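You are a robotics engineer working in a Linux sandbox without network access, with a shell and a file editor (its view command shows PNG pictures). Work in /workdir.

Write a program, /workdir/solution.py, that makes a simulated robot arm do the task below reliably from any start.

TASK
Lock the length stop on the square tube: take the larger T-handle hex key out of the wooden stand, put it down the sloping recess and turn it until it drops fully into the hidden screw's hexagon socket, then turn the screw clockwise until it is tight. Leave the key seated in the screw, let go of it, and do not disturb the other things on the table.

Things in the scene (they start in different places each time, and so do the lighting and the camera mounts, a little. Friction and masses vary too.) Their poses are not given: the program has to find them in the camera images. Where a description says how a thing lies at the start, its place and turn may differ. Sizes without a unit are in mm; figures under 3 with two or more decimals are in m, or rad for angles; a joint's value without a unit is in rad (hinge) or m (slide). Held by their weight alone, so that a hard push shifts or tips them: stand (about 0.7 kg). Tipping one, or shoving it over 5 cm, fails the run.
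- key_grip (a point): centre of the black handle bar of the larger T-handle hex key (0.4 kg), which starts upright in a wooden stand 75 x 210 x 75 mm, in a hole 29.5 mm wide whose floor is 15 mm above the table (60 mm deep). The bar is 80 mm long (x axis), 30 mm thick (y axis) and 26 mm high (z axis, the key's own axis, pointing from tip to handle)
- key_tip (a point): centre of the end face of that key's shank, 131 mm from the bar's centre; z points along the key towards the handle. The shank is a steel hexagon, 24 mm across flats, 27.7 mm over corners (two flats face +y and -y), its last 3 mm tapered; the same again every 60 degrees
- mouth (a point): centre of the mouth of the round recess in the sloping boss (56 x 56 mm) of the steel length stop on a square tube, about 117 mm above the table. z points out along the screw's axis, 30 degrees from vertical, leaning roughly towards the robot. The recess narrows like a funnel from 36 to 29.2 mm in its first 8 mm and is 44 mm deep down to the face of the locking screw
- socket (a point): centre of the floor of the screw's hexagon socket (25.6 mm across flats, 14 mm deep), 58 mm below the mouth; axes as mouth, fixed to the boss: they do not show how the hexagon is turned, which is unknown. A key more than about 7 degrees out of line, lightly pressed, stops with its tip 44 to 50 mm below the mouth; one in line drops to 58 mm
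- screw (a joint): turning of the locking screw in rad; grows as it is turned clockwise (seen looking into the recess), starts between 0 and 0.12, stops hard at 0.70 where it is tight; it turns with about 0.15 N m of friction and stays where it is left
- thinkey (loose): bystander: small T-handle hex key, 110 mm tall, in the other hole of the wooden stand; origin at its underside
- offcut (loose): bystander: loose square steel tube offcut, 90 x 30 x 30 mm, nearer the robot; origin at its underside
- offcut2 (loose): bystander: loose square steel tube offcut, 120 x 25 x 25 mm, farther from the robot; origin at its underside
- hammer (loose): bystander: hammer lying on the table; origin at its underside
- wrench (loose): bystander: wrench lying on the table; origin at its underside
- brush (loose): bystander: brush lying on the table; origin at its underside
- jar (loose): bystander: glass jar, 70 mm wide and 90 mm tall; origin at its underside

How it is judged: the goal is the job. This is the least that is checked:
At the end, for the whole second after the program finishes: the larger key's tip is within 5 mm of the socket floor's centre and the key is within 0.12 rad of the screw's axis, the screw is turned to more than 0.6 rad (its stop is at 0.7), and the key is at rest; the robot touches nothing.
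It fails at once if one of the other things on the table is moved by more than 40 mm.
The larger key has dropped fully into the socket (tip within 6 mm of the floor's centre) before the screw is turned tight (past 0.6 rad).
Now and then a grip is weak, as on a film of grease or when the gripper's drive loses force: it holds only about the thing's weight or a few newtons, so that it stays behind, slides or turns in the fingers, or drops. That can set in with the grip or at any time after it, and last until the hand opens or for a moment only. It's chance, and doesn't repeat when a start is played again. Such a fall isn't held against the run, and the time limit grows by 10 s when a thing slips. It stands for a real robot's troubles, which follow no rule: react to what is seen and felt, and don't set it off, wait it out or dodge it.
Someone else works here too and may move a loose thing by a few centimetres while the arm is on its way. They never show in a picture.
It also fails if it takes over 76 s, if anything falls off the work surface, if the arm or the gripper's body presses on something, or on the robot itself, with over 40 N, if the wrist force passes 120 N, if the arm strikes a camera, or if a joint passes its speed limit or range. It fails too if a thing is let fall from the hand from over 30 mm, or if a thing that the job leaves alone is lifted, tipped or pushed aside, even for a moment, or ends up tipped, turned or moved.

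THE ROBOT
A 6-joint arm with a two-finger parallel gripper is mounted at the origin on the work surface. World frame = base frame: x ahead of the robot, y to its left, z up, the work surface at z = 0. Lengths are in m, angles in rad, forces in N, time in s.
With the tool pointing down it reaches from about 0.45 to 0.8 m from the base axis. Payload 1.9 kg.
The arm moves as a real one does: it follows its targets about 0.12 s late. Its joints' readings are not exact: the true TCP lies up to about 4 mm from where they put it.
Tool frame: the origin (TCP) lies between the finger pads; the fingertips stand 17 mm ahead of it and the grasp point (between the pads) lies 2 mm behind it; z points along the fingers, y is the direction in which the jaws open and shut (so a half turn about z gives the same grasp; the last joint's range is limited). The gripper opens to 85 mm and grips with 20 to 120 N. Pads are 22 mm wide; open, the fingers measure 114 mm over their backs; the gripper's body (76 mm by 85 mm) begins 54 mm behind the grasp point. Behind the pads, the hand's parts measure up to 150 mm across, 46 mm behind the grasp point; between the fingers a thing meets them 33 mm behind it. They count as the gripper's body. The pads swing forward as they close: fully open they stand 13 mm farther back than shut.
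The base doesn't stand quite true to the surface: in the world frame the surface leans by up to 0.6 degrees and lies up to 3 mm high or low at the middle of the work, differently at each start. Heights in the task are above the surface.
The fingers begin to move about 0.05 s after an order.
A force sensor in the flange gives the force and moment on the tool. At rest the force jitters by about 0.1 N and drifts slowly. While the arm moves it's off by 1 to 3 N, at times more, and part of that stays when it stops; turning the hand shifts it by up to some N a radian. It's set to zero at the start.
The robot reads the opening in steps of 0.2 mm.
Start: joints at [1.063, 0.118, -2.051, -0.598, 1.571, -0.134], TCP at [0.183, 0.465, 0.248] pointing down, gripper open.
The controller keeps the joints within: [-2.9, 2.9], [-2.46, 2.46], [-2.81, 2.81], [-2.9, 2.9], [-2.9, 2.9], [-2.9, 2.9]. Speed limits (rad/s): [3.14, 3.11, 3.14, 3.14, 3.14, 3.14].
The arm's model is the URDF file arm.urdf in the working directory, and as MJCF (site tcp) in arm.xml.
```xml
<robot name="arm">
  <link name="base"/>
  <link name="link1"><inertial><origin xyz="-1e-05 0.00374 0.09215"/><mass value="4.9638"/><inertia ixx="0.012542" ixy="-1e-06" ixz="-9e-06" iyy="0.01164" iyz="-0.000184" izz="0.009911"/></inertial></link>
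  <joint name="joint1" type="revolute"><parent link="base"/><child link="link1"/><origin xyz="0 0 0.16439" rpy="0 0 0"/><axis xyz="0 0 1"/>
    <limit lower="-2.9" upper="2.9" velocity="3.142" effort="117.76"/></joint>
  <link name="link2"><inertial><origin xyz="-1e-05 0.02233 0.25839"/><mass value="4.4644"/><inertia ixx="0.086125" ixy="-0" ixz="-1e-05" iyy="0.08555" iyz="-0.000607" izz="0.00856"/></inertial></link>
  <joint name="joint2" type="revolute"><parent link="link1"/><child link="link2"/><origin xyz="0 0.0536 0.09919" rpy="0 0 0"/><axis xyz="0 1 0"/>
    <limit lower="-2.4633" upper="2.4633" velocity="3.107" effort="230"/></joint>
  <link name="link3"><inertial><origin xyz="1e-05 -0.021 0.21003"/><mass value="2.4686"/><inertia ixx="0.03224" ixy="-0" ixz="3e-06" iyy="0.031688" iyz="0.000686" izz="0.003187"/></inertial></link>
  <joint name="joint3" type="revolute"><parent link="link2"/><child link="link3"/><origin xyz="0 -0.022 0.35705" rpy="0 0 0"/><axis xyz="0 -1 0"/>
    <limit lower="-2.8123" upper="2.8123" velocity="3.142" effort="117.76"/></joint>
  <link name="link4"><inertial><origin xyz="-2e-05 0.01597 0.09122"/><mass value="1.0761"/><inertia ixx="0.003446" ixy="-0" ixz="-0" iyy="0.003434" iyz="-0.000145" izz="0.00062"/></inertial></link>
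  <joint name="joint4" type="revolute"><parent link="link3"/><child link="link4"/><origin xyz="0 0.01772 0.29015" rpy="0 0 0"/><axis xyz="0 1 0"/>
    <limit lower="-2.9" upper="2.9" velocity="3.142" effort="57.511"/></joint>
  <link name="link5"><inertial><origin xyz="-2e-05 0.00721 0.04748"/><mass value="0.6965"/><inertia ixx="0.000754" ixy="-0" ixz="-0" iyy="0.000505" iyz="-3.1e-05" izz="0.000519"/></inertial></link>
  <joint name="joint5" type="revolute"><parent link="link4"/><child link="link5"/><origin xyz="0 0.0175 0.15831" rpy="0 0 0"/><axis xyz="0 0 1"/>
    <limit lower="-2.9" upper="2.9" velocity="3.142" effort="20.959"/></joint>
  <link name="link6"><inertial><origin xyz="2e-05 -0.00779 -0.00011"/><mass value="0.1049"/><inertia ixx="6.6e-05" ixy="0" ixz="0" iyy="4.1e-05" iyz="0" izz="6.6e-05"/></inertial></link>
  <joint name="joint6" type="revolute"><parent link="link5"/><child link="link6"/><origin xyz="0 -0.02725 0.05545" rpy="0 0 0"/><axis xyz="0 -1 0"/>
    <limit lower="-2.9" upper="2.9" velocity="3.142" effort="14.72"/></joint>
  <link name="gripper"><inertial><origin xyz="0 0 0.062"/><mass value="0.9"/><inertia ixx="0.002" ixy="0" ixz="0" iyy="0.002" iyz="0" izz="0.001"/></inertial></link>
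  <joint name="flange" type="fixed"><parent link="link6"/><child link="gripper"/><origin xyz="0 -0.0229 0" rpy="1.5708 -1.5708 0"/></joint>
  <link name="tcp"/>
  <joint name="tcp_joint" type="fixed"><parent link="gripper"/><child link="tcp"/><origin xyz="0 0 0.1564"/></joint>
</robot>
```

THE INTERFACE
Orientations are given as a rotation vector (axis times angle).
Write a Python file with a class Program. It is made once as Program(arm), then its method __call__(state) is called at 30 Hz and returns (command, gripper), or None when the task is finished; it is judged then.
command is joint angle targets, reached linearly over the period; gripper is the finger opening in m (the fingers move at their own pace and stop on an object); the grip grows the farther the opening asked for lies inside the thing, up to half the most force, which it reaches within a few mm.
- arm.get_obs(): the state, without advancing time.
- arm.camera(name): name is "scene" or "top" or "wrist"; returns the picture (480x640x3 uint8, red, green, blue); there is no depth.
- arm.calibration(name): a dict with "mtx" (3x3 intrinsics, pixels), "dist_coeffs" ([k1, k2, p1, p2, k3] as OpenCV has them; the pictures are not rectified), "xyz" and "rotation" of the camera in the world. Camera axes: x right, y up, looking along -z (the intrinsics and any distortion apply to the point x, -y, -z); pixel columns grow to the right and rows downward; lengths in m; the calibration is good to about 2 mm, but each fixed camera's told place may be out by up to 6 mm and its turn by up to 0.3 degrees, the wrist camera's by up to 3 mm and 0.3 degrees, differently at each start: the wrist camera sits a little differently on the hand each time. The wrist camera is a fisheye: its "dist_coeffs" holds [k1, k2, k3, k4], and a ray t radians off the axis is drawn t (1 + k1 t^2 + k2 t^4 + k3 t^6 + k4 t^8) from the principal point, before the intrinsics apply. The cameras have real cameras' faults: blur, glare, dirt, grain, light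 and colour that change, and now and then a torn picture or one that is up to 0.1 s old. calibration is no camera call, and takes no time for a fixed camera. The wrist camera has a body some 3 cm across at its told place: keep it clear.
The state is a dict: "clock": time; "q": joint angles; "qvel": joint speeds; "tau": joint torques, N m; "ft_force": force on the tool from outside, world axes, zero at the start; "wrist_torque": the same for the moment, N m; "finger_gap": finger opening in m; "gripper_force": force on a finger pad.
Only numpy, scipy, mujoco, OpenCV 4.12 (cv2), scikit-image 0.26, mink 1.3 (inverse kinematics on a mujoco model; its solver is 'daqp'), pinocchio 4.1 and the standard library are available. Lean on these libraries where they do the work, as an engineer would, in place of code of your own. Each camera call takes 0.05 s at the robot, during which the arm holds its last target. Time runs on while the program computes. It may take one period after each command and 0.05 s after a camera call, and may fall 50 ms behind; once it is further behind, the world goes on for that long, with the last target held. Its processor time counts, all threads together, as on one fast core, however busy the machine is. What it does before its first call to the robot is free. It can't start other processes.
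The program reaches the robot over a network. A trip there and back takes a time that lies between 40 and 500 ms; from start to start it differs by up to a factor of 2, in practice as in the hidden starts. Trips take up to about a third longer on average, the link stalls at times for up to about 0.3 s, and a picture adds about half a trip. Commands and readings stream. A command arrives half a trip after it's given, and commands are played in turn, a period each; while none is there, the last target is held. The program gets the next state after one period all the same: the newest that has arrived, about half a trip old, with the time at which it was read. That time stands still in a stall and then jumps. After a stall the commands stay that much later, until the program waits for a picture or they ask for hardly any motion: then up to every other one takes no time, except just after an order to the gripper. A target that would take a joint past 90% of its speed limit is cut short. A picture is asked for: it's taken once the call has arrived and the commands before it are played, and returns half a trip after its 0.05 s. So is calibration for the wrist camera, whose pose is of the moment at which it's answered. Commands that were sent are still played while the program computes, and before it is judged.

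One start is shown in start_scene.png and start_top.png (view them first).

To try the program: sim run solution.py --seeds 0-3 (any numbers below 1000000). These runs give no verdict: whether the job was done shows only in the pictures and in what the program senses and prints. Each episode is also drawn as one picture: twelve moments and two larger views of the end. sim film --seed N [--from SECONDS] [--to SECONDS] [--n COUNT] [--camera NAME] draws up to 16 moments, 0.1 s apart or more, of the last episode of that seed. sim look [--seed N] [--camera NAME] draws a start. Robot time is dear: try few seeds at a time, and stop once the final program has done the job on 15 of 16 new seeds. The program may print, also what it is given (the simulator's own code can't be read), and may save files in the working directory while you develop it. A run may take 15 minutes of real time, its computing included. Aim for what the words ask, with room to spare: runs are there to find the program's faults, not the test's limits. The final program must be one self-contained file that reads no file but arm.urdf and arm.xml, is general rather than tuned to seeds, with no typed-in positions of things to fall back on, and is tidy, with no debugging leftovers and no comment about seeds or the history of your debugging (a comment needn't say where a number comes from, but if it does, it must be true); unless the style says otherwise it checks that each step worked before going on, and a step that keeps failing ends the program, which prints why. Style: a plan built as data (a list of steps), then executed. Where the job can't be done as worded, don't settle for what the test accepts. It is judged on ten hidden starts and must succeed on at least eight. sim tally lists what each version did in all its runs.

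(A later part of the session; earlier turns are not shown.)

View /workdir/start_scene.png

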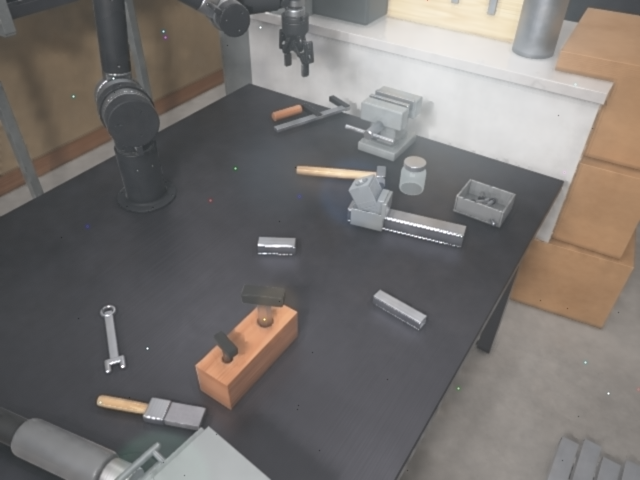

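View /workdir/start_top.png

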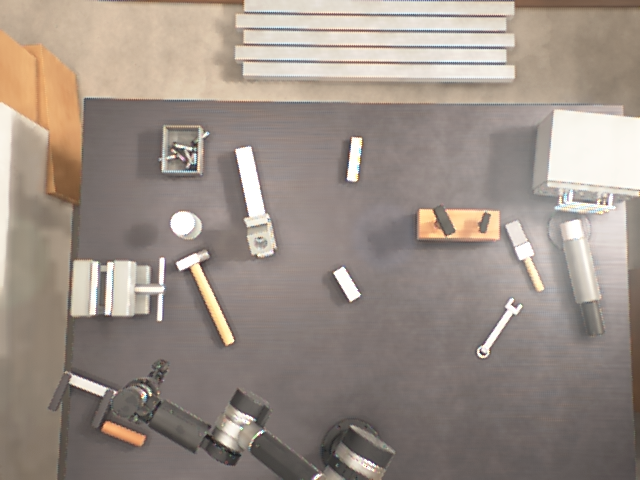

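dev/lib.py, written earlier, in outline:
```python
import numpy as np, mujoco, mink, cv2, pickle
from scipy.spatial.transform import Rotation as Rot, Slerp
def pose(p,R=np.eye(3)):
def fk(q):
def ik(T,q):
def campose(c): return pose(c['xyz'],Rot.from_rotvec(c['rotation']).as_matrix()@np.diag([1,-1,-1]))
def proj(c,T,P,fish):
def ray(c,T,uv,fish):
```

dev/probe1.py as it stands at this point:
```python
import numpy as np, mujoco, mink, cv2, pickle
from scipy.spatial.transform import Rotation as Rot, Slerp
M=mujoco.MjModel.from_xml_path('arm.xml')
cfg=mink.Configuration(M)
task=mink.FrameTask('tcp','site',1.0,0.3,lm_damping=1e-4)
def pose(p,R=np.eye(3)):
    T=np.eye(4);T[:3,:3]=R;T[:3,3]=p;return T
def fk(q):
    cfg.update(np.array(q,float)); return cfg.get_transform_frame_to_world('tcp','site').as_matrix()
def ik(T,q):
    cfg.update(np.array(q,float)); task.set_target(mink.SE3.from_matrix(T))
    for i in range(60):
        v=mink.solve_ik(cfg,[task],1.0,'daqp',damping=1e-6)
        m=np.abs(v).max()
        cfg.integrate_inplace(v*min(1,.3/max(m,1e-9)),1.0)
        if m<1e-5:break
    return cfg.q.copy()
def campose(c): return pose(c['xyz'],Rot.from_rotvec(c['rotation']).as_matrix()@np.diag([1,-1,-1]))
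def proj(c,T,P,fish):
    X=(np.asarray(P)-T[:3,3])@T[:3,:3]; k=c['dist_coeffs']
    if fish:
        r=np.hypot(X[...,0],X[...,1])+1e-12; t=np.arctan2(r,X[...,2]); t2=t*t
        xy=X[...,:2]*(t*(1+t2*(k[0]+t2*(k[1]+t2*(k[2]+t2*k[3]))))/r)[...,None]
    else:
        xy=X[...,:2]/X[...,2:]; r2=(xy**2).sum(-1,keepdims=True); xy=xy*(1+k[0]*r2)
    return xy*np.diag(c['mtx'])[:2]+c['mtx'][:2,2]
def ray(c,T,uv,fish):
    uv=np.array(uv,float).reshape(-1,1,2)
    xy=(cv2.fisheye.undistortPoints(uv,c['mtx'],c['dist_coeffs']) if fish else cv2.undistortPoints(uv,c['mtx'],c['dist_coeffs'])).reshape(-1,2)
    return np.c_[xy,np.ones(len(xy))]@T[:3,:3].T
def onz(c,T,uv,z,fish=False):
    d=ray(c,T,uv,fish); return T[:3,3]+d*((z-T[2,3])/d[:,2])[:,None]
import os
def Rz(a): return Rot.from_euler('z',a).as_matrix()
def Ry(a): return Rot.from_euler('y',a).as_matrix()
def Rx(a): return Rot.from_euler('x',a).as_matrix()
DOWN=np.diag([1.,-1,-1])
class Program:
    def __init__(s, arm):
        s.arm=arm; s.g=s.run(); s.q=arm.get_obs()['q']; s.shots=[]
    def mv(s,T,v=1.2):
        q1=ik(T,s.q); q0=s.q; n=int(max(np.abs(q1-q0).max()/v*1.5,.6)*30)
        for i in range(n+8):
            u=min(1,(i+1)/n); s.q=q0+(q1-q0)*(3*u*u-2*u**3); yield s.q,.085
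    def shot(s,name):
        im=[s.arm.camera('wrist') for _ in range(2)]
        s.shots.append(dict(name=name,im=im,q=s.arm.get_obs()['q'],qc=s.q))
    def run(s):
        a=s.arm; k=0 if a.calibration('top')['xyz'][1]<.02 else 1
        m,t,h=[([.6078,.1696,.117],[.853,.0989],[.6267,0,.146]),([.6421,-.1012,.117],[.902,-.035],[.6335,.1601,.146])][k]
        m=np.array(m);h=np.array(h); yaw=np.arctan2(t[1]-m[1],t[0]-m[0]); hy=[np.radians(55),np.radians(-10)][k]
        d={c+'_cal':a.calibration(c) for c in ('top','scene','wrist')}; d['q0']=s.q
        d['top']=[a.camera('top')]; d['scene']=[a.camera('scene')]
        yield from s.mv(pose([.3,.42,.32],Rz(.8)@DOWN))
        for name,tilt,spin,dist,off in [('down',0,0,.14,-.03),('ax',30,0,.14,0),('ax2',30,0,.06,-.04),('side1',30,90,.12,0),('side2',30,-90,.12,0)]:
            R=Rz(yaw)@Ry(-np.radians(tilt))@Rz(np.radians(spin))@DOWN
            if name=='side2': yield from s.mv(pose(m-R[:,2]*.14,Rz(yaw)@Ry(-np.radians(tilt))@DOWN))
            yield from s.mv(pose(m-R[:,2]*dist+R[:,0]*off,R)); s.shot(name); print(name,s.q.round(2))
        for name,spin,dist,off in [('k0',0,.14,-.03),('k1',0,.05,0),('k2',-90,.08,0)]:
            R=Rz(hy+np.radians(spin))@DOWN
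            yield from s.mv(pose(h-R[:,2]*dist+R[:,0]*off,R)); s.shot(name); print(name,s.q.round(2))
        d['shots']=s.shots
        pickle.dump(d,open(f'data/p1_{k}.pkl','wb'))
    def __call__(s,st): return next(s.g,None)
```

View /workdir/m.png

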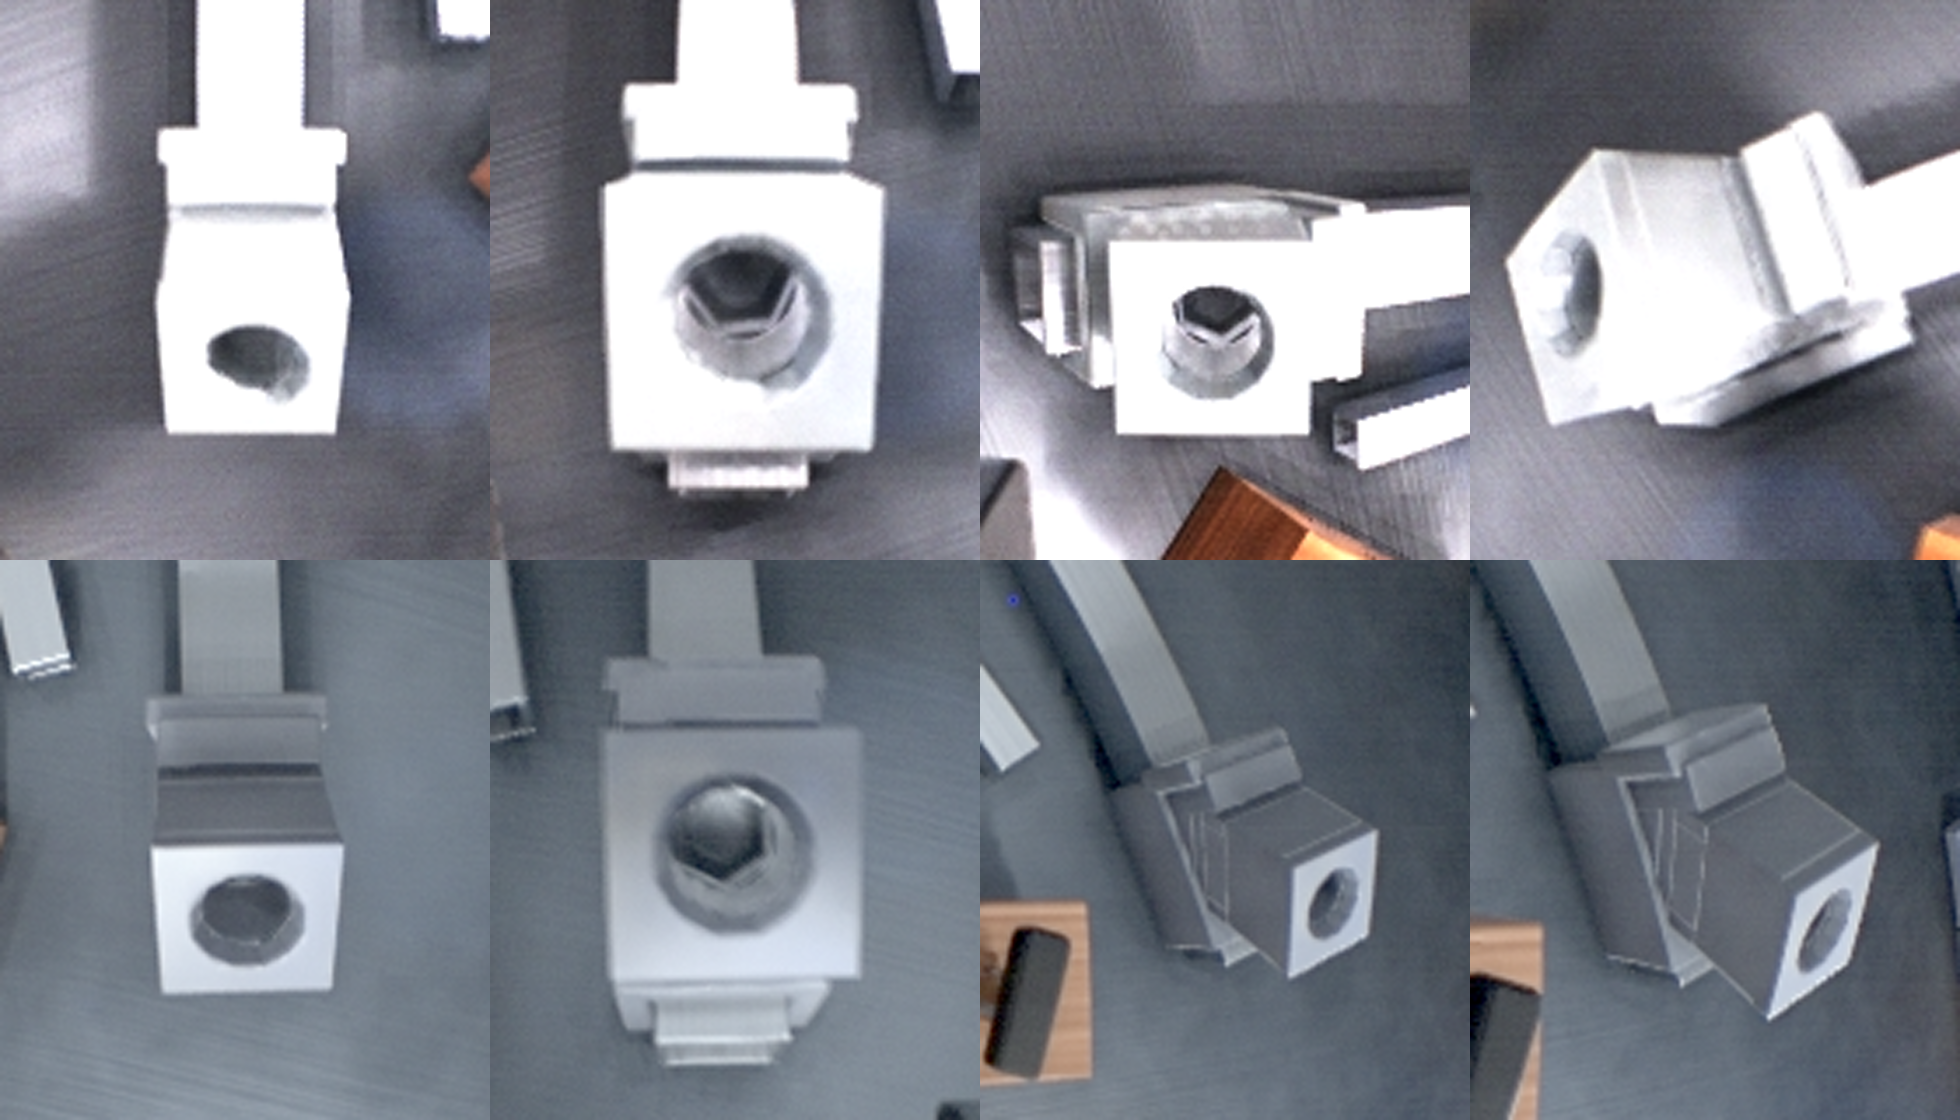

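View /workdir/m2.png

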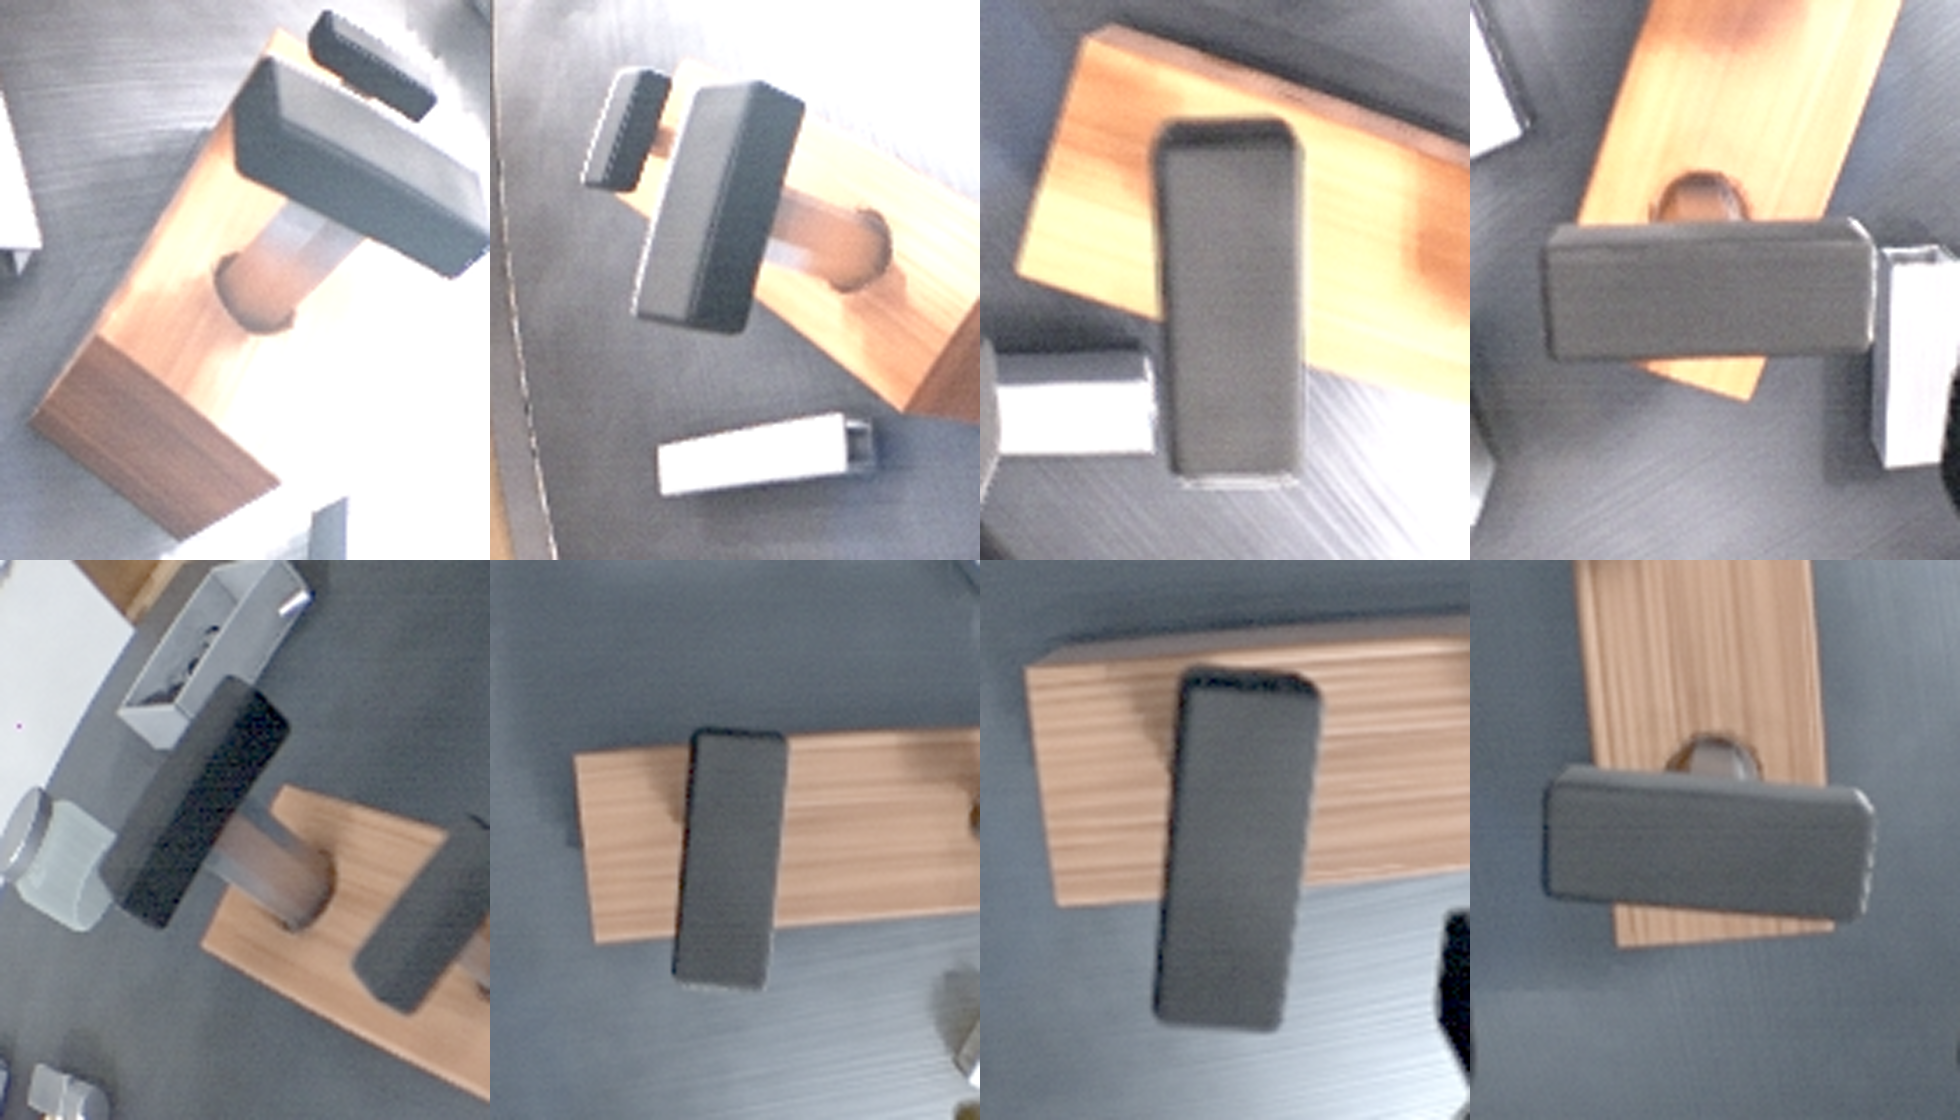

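```bash
cd /workdir; cat > dev/tri.py <<'E'
import sys; sys.path.insert(0,'dev')
from lib import *
from scipy.optimize import least_squares
np.set_printoptions(precision=4,suppress=True,linewidth=150)
d=pickle.load(open('data/p1_1.pkl','rb')); c=d['wrist_cal']; H=np.linalg.inv(fk(d['q0']))@campose(c)
crop={0:(0,330,180),2:(1,335,200),5:(2,470,150),6:(3,510,170)}
def px(i,X,Y):
    k,x,y=crop[i]; return np.array([(X-490*k+.5)/3.5-.5+x-70,(Y-560+.5)/3.5-.5+y-80])
def tri(obs):
    f=lambda P:np.concatenate([proj(c,fk(d['shots'][i]['q'])@H,P,True)-(px(i,*u) if len(u)==2 else u[:2]) for i,u in obs.items()])
    r=least_squares(f,[.64,-.1,.1]); return r.x,np.abs(r.fun).max()
pts=dict(ful={0:(152,846),2:(607,730),5:(1293,866),6:(1795,893)},fur={0:(343,845),2:(861,729),5:(1378,830),6:(1879,843)},
 fll={0:(162,994),2:(612,980),5:(1290,977),6:(1770,1019)},flr={0:(333,990),2:(861,976),5:(1372,930),6:(1857,958)},
 pl={0:(147,699),2:(607,660),5:(1188,762),6:(1668,745)},pr={0:(326,695),2:(822,657),5:(1283,728),6:(1765,704)},
 tl={0:(310,29,0),2:(310,74,0),5:(395,37,0),6:(414,23,0)},tr={0:(335,28,0),2:(335,73,0),5:(413,29,0),6:(436,17,0)},
 nl={2:(652,1002),5:(1226,965),6:(1680,987)},
 cl={5:(1158,793),6:(1617,778)},cb={5:(1114,788),6:(1549,771)},cn={2:(615,985),5:(1216,940),6:(1672,957)},cnb={5:(1168,948),6:(1608,958)},bk={0:(160,779),5:(1228,822),6:(1708,823)})
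P={k:tri(v) for k,v in pts.items()}
m=np.mean([P[k][0] for k in('ful','fur','fll','flr')],0); e=(P['tl'][0]+P['tr'][0])/2; yaw=np.arctan2(*(e-m)[1::-1]); R=Rot.from_euler('z',yaw).as_matrix()
print(m,yaw)
for k,(p,r) in P.items(): print(k,((p-m)@R+[0,0,.117])*1000,round(r,1))
E
python dev/tri.py
```

```text
[ 0.6471 -0.1093  0.115 ] 0.27809568578123056
ful [ 25.1029  27.8656 128.9164] 1.3
fur [ 24.0519 -27.8955 129.8935] 1.1
fll [-24.5014  28.3851 104.3016] 1.3
flr [-24.6534 -28.3552 104.8885] 2.0
pl [75.1454 31.1934 86.1539] 1.3
pr [ 75.0261 -30.4648  86.1542] 1.0
tl [268.4958  20.2218  32.2602] 2.5
tr [271.2023 -20.2218  35.1762] 0.9
nl [-19.945   23.4954  49.4184] 2.5
cl [64.7791 26.1247 43.6326] 0.0
cb [70.2504 22.1133 -8.4292] 1.1
cn [-10.4152  30.5065  49.8296] 2.1
cnb [-17.2379  27.4171  -2.5353] 0.0
bk [46.3448 26.6729 91.4621] 1.0
```

```bash
cd /workdir; mkdir -p src; cat > src/a_head.py <<'E'
"""Lock the length stop: fetch the large hex key, seat it in the hidden screw, tighten it.

The job is the list PLAN at the end of this file.  Things are found by fitting edge models to
the pictures; the key is put in and turned under force control.  Units: m, rad, N, s.
"""
from collections import Counter, deque, namedtuple

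import cv2
import mink
import mujoco
import numpy as np
from scipy.optimize import least_squares
from scipy.spatial.transform import Rotation

cv2.setNumThreads(1)

MM = 1e-3
DEG = np.pi / 180
PERIOD = 1 / 30

# The key and its stand.
HANDLE = np.array([80, 30, 26]) * MM
HANDLE_ROUNDING = 3 * MM
KEY_LENGTH = 131 * MM                   # centre of the handle to the tip
STAND = np.array([75, 210, 75]) * MM
HOLE_FLOOR = 15 * MM
HOLE_OFFSET = 55 * MM                   # of either hole from the middle of the stand

# The length stop.
MOUTH_HEIGHT = 117 * MM
SLOPE = 30 * DEG
BOSS_WIDTH = 56 * MM
MOUTH_RADIUS = 18 * MM
FACE_DEPTH = 44 * MM                    # of the screw's face below the mouth
SOCKET_DEPTH = 58 * MM
TUBE_WIDTH = 40 * MM
TUBE_TOP = 40 * MM
TUBE_SPAN = (85 * MM, 270 * MM)         # the bare part of the tube, measured from the mouth


class StepFailed(Exception):
    """A step's check did not hold; `resume` names the step to go on with, if not its usual one."""

    def __init__(self, reason, resume=None):
        super().__init__(reason)
        self.resume = resume


# ---------------------------------------------------------------- poses

def pose(position=(0, 0, 0), rotvec=(0, 0, 0)):
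    result = np.eye(4)
    result[:3, :3] = Rotation.from_rotvec(rotvec).as_matrix()
    result[:3, 3] = position
    return result


def shift(x=0.0, y=0.0, z=0.0):
    return pose((x, y, z))


def turn(x=0.0, y=0.0, z=0.0):
    return pose(rotvec=(x, y, z))


def inverse(frame):
    return np.linalg.inv(frame)


def place(frame, points):
    return points @ frame[:3, :3].T + frame[:3, 3]


def rotvec_of(frame):
    return Rotation.from_matrix(frame[:3, :3]).as_rotvec()


def heading(frame):
    return np.arctan2(frame[1, 0], frame[0, 0])


def wrap(angle, period=2 * np.pi):
    return (angle + period / 2) % period - period / 2


def unit(vectors):
    return vectors / (np.linalg.norm(vectors, axis=-1, keepdims=True) + 1e-12)


FLIP = turn(x=np.pi)
MOUTH_IN_STOP = shift(z=MOUTH_HEIGHT) @ turn(y=-SLOPE)
E
cat > src/b_vision.py <<'E'


# ---------------------------------------------------------------- edge models

Edges = namedtuple("Edges", "points tangents")


def line(start, end, spacing):
    start, end = np.asarray(start, float), np.asarray(end, float)
    count = max(2, round(np.linalg.norm(end - start) / spacing))
    along = (np.arange(count)[:, None] + 0.5) / count
    return Edges(start + along * (end - start), np.tile(unit(end - start), (count, 1)))


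def join(*parts):
    return Edges(*(np.vstack(column) for column in zip(*parts)))


def moved(frame, edges):
    return Edges(place(frame, edges.points), edges.tangents @ frame[:3, :3].T)


def polyline(corners, spacing):
    return join(*(line(a, b, spacing) for a, b in zip(corners, corners[1:])))


def rectangle(length, width, height, spacing):
    signs = [(1, 1), (-1, 1), (-1, -1), (1, -1), (1, 1)]
    return polyline([(a * length / 2, b * width / 2, height) for a, b in signs], spacing)


def circle(radius, count):
    angle = np.linspace(0, 2 * np.pi, count, endpoint=False)
    cos, sin, zero = np.cos(angle), np.sin(angle), np.zeros(count)
    return Edges(radius * np.c_[cos, sin, zero], np.c_[-sin, cos, zero])


def stop_edges(eye):
    """Face of the boss, mouth and top of the tube.  Origin: on the table under the mouth."""
    face = join(rectangle(BOSS_WIDTH, BOSS_WIDTH, 0, 6 * MM), circle(MOUTH_RADIUS, 24))
    (near, far), half = TUBE_SPAN, TUBE_WIDTH / 2
    tube = [(near, half), (far, half), (far, -half), (near, -half)]
    return join(moved(MOUTH_IN_STOP, face), polyline([(*xy, TUBE_TOP) for xy in tube], 9 * MM))


def stand_edges(eye):
    """Top of the stand.  Origin: on the table under its middle."""
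    return rectangle(*STAND, 10 * MM)


def handle_edges(eye):
    """Outline of the handle, a rounded box, as seen from `eye`.  Origin: its centre."""
    core = HANDLE / 2 - HANDLE_ROUNDING
    facing = lambda axis, side: side * eye[axis] > core[axis]
    parts = []
    for along, u, v in ((0, 1, 2), (1, 2, 0), (2, 0, 1)):
        for side_u, side_v in ((1, 1), (1, -1), (-1, 1), (-1, -1)):
            if facing(u, side_u) == facing(v, side_v):
                continue
            middle, reach = np.zeros(3), np.eye(3)[along] * core[along]
            middle[[u, v]] = side_u * core[u], side_v * core[v]
            outward = unit(np.cross(reach, middle - eye))
            middle += HANDLE_ROUNDING * np.sign(outward @ middle) * outward
            parts.append(line(middle - reach, middle + reach, 3 * MM))
    return join(*parts)


# ---------------------------------------------------------------- pictures

def sample(image, pixels):
    """Bilinear values of an image at an array of (column, row), zero outside it."""
    flat = pixels.astype(np.float32).reshape(-1, 2)
    padded = np.pad(flat, ((0, -len(flat) % 256), (0, 0))).reshape(-1, 256, 2)
    values = cv2.remap(image, padded, None, cv2.INTER_LINEAR).reshape(-1, image.shape[2])
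    return values[:len(flat)].reshape(*pixels.shape[:-1], -1)


class View:
    """A picture and the camera that took it.  `hand` is the tool pose, for the wrist camera."""

    def __init__(self, picture, lens, camera, hand=None, gap=0.0):
        self.image = cv2.GaussianBlur(picture.astype(np.float32), (0, 0), 0.8)
        self.lens, self.camera, self.hand, self.gap = lens, camera, hand, gap
        self.fields = {}

    def project(self, points, camera=None):
        camera = (self.camera if camera is None else camera).astype(points.dtype)
        x, y, z = np.moveaxis((points - camera[:3, 3]) @ camera[:3, :3], -1, 0)
        k = self.lens["dist_coeffs"].tolist()
        (fx, _, cx), (_, fy, cy), _ = self.lens["mtx"].tolist()
        if self.hand is None:
            r2 = (x * x + y * y) / (z * z)
            scale = (1 + r2 * (k[0] + r2 * (k[1] + r2 * k[4]))) / z
        else:
            radius = np.sqrt(x * x + y * y) + 1e-9
            t = np.arctan2(radius, z)
            t2 = t * t
            scale = t * (1 + t2 * (k[0] + t2 * (k[1] + t2 * (k[2] + t2 * k[3])))) / radius
        return np.stack([fx * scale * x + cx, fy * scale * y + cy], axis=-1)

    def locate(self, points, tangents):
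        """Pixels of edge points and the edges' directions there."""
        pixels = self.project(points)
        return pixels, unit(self.project(points + MM * tangents) - pixels)

    def visible(self, model, frame):
        """The model's edges, in its own frame, that the hand does not hide."""
        edges = model(place(inverse(frame), self.camera[:3, 3]))
        if self.hand is None:
            return edges
        eye = place(inverse(self.hand), self.camera[:3, 3])
        sight = place(inverse(self.hand) @ frame, edges.points) - eye
        inner, outer = self.gap / 2 + MM, self.gap / 2 + 20 * MM
        blocks = [((-40 * MM, -75 * MM, -0.12), (40 * MM, 75 * MM, -45 * MM)),
                  ((-13 * MM, inner, -0.05), (13 * MM, outer, 18 * MM)),
                  ((-13 * MM, -outer, -0.05), (13 * MM, -inner, 18 * MM))]
        clear = np.ones(len(sight), bool)
        for block in blocks:
            crossings = (np.array(block)[:, None] - eye) / (sight + 1e-12)
            enter, leave = crossings.min(axis=0).max(axis=1), crossings.max(axis=0).min(axis=1)
            clear &= (enter > np.minimum(leave, 1)) | (leave < 0)
        return Edges(edges.points[clear], edges.tangents[clear])

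    def edge_field(self, blur):
        """Cosine and sine of twice the gradient's angle, fading where edges are no more than noise."""
        if blur not in self.fields:
            gx, gy = (cv2.Sobel(self.image, cv2.CV_32F, *order) for order in ((1, 0), (0, 1)))
            xx, yy, xy = (cv2.GaussianBlur(cv2.transform(product, np.ones((1, 3))), (0, 0), blur)
                          for product in (gx * gx, gy * gy, gx * gy))
            energy = xx + yy
            energy += 4 * np.median(energy[::4, ::4]) + 100
            self.fields[blur] = cv2.merge([(xx - yy) / energy, 2 * xy / energy])
        return self.fields[blur]

    def agreement(self, points, tangents, blur):
        """Per point: 1 on an edge that runs as the model's does, 0 on none, -1 on one across it."""
        pixels, direction = self.locate(points, tangents)
        field = sample(self.edge_field(blur), pixels)
        u, v = direction[..., 0], direction[..., 1]
        return field[..., 0] * (v * v - u * u) - field[..., 1] * 2 * u * v

    def nearest_edges(self, edges, reach):
        """Search `reach` pixels across each edge; give the pixels found and the edges' normals."""
        pixels, along = self.locate(*edges)
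        normal = along[:, ::-1] * (1, -1)
        offsets = np.arange(-reach - 1, reach + 1.01, 0.5)
        strip = (pixels[:, None, None] + offsets[:, None, None] * normal[:, None, None]
                 + np.arange(-2, 3)[:, None] * along[:, None, None])
        slope = np.linalg.norm(np.gradient(sample(self.image, strip).mean(axis=2), axis=1), axis=2)
        before, here, after = slope[:, :-2], slope[:, 1:-1], slope[:, 2:]
        merit = here * ((here >= before) & (here > after)) * np.exp(-(offsets[1:-1] / reach) ** 2)
        best = np.arange(len(pixels)), merit.argmax(axis=1)
        fraction = (before - after)[best] / np.minimum((before - 2 * here + after)[best], -1e-6) / 2
        offset = offsets[1:-1][best[1]] + 0.5 * np.clip(fraction, -0.5, 0.5)
        return pixels + offset[:, None] * normal, normal, merit[best] > 0.6


def steps(reach, step):
    return step * np.arange(-round(reach / step), round(reach / step) + 1)


def grid(*axes):
    return np.stack(np.meshgrid(*axes), axis=-1).reshape(-1, len(axes))


def search(model, view, frame, offsets, blur=1.0):
    """Best of the poses that lie (x, y, turn about z) off `frame`; poor ones are dropped early."""
    edges = view.visible(model, frame)
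    order = np.random.default_rng(0).permutation(len(edges.points))
    offsets, total = offsets.astype(np.float32), np.zeros(len(offsets))
    rotation, origin = frame[:3, :3].T.astype(np.float32), frame[:3, 3].astype(np.float32)
    for batch in np.array_split(order, max(1, len(order) // 8)):
        cos, sin = np.cos(offsets[:, 2:]), np.sin(offsets[:, 2:])
        points, tangents = (
            np.stack([cos * x - sin * y, sin * x + cos * y, z + 0 * cos], axis=-1)
            for x, y, z in (column[batch].T.astype(np.float32) for column in edges))
        points[..., :2] += offsets[:, None, :2]
        total += view.agreement(points @ rotation + origin, tangents @ rotation, blur).sum(axis=1)
        keep = np.argsort(-total)[:max(1000, len(total) // 5)]
        offsets, total = offsets[keep], total[keep]
    x, y, angle = offsets[0].tolist()
    return frame @ pose((x, y, 0), (0, 0, angle)), total[0] / max(1, len(order))


MOUNT_SPREAD = np.r_[[1.7 * MM] * 3, [0.17 * DEG] * 3]
EDGE_SPREAD = 1.0   # pixels
Fit = namedtuple("Fit", "frame mount_error support")


def fit(model, views, frame, spread, calibrate=False):
    """Refine a pose on the edges in the views; `spread` is how far off its six values may be.

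    With `calibrate`, the error of the wrist camera's mount is fitted as well.  The result's
    support is the share of the model's edges that lie on edges in the pictures.
    """
    scale = np.r_[spread, MOUNT_SPREAD] if calibrate else np.asarray(spread)

    def unpack(x):
        x = x * scale
        return frame @ pose(x[:3], x[3:6]), pose(x[6:9], x[9:]) if calibrate else np.eye(4)

    def misses(x):
        current, error = unpack(x)
        return np.concatenate([
            ((view.project(place(current, points), camera @ error) - pixels) * normal).sum(axis=1)
            for view, camera, points, pixels, normal in matches])

    cameras, x = [view.camera for view in views], np.zeros(len(scale))
    for reach in (5, 3, 2):
        (current, error), matches, count = unpack(x), [], 0
        for view, camera in zip(views, cameras):
            view.camera = camera @ error
            edges = view.visible(model, current)
            pixels, normal, found = view.nearest_edges(moved(current, edges), reach)
            matches.append((view, camera, edges.points[found], pixels[found], normal[found]))
            view.camera, count = camera, count + len(found)
        soft = reach / 4
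        x = least_squares(lambda x: np.r_[soft * np.arcsinh(misses(x) / soft) / EDGE_SPREAD, x],
                          x, method="lm", xtol=1e-3, ftol=1e-3, max_nfev=8 * (len(x) + 1)).x
    return Fit(*unpack(x), np.sum(np.abs(misses(x)) < 0.8) / max(1, count))
E
cat > dev/vis.py <<'E'
import sys,time,pickle; sys.path.insert(0,'dev')
import lib
exec(open('src/a_head.py').read()+open('src/b_vision.py').read())
np.set_printoptions(precision=4,suppress=True,linewidth=170)
def draw(view,items,z=4,size=(120,120),ctr=None,cam=None):
    px=[view.project(place(f,view.visible(m,f).points),cam) for m,f in items]
    c=np.round(px[0].mean(0) if ctr is None else view.project(np.array(ctr,float),cam)).astype(int)
    im=np.pad(view.image,((300,300),(300,300),(0,0)))[c[1]+300-size[1]//2:c[1]+300+size[1]//2,c[0]+300-size[0]//2:c[0]+300+size[0]//2,::-1]
    im=(255*(im/max(im.max(),1))**.7).astype(np.uint8)
    im=cv2.resize(im,None,fx=z,fy=z,interpolation=cv2.INTER_CUBIC)
    for p in px:
        for u in (p-c+np.array(size)//2+.5)*z-.5: cv2.circle(im,tuple(int(round(a*4)) for a in u),5,(0,0,255),-1,cv2.LINE_AA,2)
    return im
def tile(ims,n):
    ims=ims+[ims[0]*0]*(-len(ims)%n); return np.vstack([np.hstack(ims[i:i+n]) for i in range(0,len(ims),n)])
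E
cat > dev/t1.py <<'E'
exec(open('dev/vis.py').read())
ims=[]
for k,(m,yaw) in enumerate([((.6078,.1696),-.28),((.6471,-.1093),.278)]):
    d=pickle.load(open(f'data/p1_{k}.pkl','rb')); c=d['wrist_cal']; H=inverse(lib.fk(d['q0']))@lib.campose(c)
    V=[View(s['im'][1],c,lib.fk(s['q'])@H,lib.fk(s['q']),.085) for s in d['shots']]
    t=time.process_time()
    F,sc=search(stop_edges,V[1],pose((*m,0),(0,0,yaw)),grid(steps(.025,.002),steps(.025,.002),steps(.08,.02)))
    print(F[:3,3],heading(F),sc,time.process_time()-t)
    sp=[.01,.01,.004,.005,.005,.05]
    for sel in ([0],[1],[2],[3],[4],[1,3],[1,4],[2,3],[2,4],[3,4],[0,1,2,3,4]):
        t=time.process_time()
        r=fit(stop_edges,[V[i] for i in sel],F,sp,True)
        print(sel,(r.frame@MOUTH_IN_STOP)[:3,3]*1e3,rotvec_of(r.frame)/DEG,r.mount_error[:3,3]*1e3,rotvec_of(r.mount_error)/DEG,round(r.support,2),round(time.process_time()-t,3))
    ims+=[draw(v,[(stop_edges,r.frame)],2,(240,240),cam=v.camera@r.mount_error) for v in V]
cv2.imwrite('m.png',tile(ims,4))
E
python dev/t1.py
```

View /workdir/m.png

```text
[0.588  0.1732 0.    ] -0.28 0.7723536029938729 0.0482544159999998
[0] [586.4811 176.0529 120.3163] [ -0.0297  -0.0732 -16.1787] [ 0.0654 -0.2147  0.5626] [-0.0168 -0.0023 -0.0018] 0.81 0.014
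[1] [584.6858 176.1253 119.5218] [ -0.0411  -0.0341 -16.1601] [0.0521 0.0076 0.4695] [-0.0105 -0.0092  0.0024] 0.83 0.012
[2] [586.7019 176.0329 119.9889] [ -0.0079   0.0536 -16.1575] [0.0664 0.0786 0.5378] [ 0.0168 -0.0022  0.0007] 0.76 0.018
[3] [587.0196 173.7387 118.8123] [ -0.0752   0.016  -16.3023] [-0.1357 -0.0757  0.29  ] [ 0.0271 -0.0058  0.0132] 0.71 0.015
[4] [587.6844 175.1389 119.4658] [  0.0483  -0.1578 -16.1389] [ 0.2086 -0.1553  0.3662] [0.0287 0.0613 0.0002] 0.55 0.018
[1, 3] [586.8169 175.7399 120.1829] [ -0.1081   0.0087 -16.2209] [-0.2876 -1.4727  0.1469] [0.0766 0.0372 0.0309] 0.76 0.022
[1, 4] [586.2873 174.4895 120.1299] [ -0.0041  -0.0759 -16.2471] [ 0.9505 -1.3555  0.1713] [0.0586 0.0586 0.0016] 0.66 0.027
[2, 3] [587.7028 174.9583 120.6231] [ -0.0725   0.0441 -16.2207] [ 0.6391 -0.9823  0.3366] [0.0882 0.0671 0.0298] 0.75 0.026
[2, 4] [587.2682 175.3726 120.165 ] [  0.0062  -0.0181 -16.2467] [ 0.2724 -0.5765  0.377 ] [0.0415 0.0897 0.0163] 0.64 0.028
[3, 4] [587.6183 174.6739 119.5763] [ -0.0389  -0.0904 -16.2561] [ 0.0822 -0.7978  0.2121] [0.0821 0.0881 0.0259] 0.63 0.028
[0, 1, 2, 3, 4] [587.5163 175.0685 120.0407] [ -0.0498  -0.0107 -16.3297] [ 0.7532 -1.0438  0.6531] [ 0.0772 -0.0208  0.1458] 0.72 0.049
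[ 0.6433 -0.1104  0.    ] 0.2780000000000001 0.905836622338546 0.024229258000000087
[0] [ 645.7154 -109.2071  115.084 ] [ 0.0084  0.2062 15.99  ] [ 0.0177  0.1531 -0.3171] [0.0652 0.0123 0.0036] 1.0 0.013
[1] [ 645.6224 -109.3107  113.7967] [ 0.0134  0.1541 15.8686] [ 0.0158 -0.0863 -0.5757] [ 0.0567  0.0125 -0.0032] 0.94 0.012
[2] [ 646.7824 -109.1503  113.9431] [ 0.0301  0.2871 15.8461] [ 0.0133 -0.0541 -0.5567] [ 0.1013  0.0228 -0.006 ] 0.96 0.015
[3] [ 646.4949 -113.8843  113.0391] [ 0.002   0.2179 15.9682] [ 0.312   0.0529 -0.6546] [-0.0096  0.0875  0.0158] 0.93 0.014
[4] [ 650.4035 -109.5564  115.2303] [ 0.017   0.1504 15.7693] [ 0.0115  0.1223 -0.356 ] [ 0.0048 -0.0441 -0.0183] 0.94 0.014
[1, 3] [ 647.4494 -111.6074  114.1915] [ 0.0043  0.2911 15.8691] [ 2.0849 -1.6363 -0.9415] [-0.0109  0.1106 -0.0026] 0.94 0.02
[1, 4] [ 647.4868 -112.1002  114.3036] [ 0.0185  0.2957 15.7728] [ 2.7569 -1.2899 -0.8276] [ 0.0373  0.1068 -0.0141] 0.94 0.024
[2, 3] [ 648.1716 -111.9376  114.3049] [ 0.0153  0.3889 15.8607] [ 2.7919 -1.042  -0.7703] [ 0.023   0.081  -0.0086] 0.95 0.022
[2, 4] [ 647.9858 -111.5052  114.1425] [ 0.0207  0.3649 15.7717] [ 2.3016 -0.7916 -0.7287] [ 0.0537  0.1102 -0.0042] 0.95 0.023
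[3, 4] [ 647.8443 -111.8637  114.324 ] [ 0.0131  0.3579 15.8514] [ 2.3956 -1.5181 -0.8909] [-0.0425  0.1117 -0.0087] 0.95 0.021
[0, 1, 2, 3, 4] [ 647.4518 -111.8949  114.9683] [ 0.0768  0.4547 15.7265] [ 2.6465 -0.7894 -0.7734] [0.0624 0.0698 0.121 ] 0.94 0.046
```

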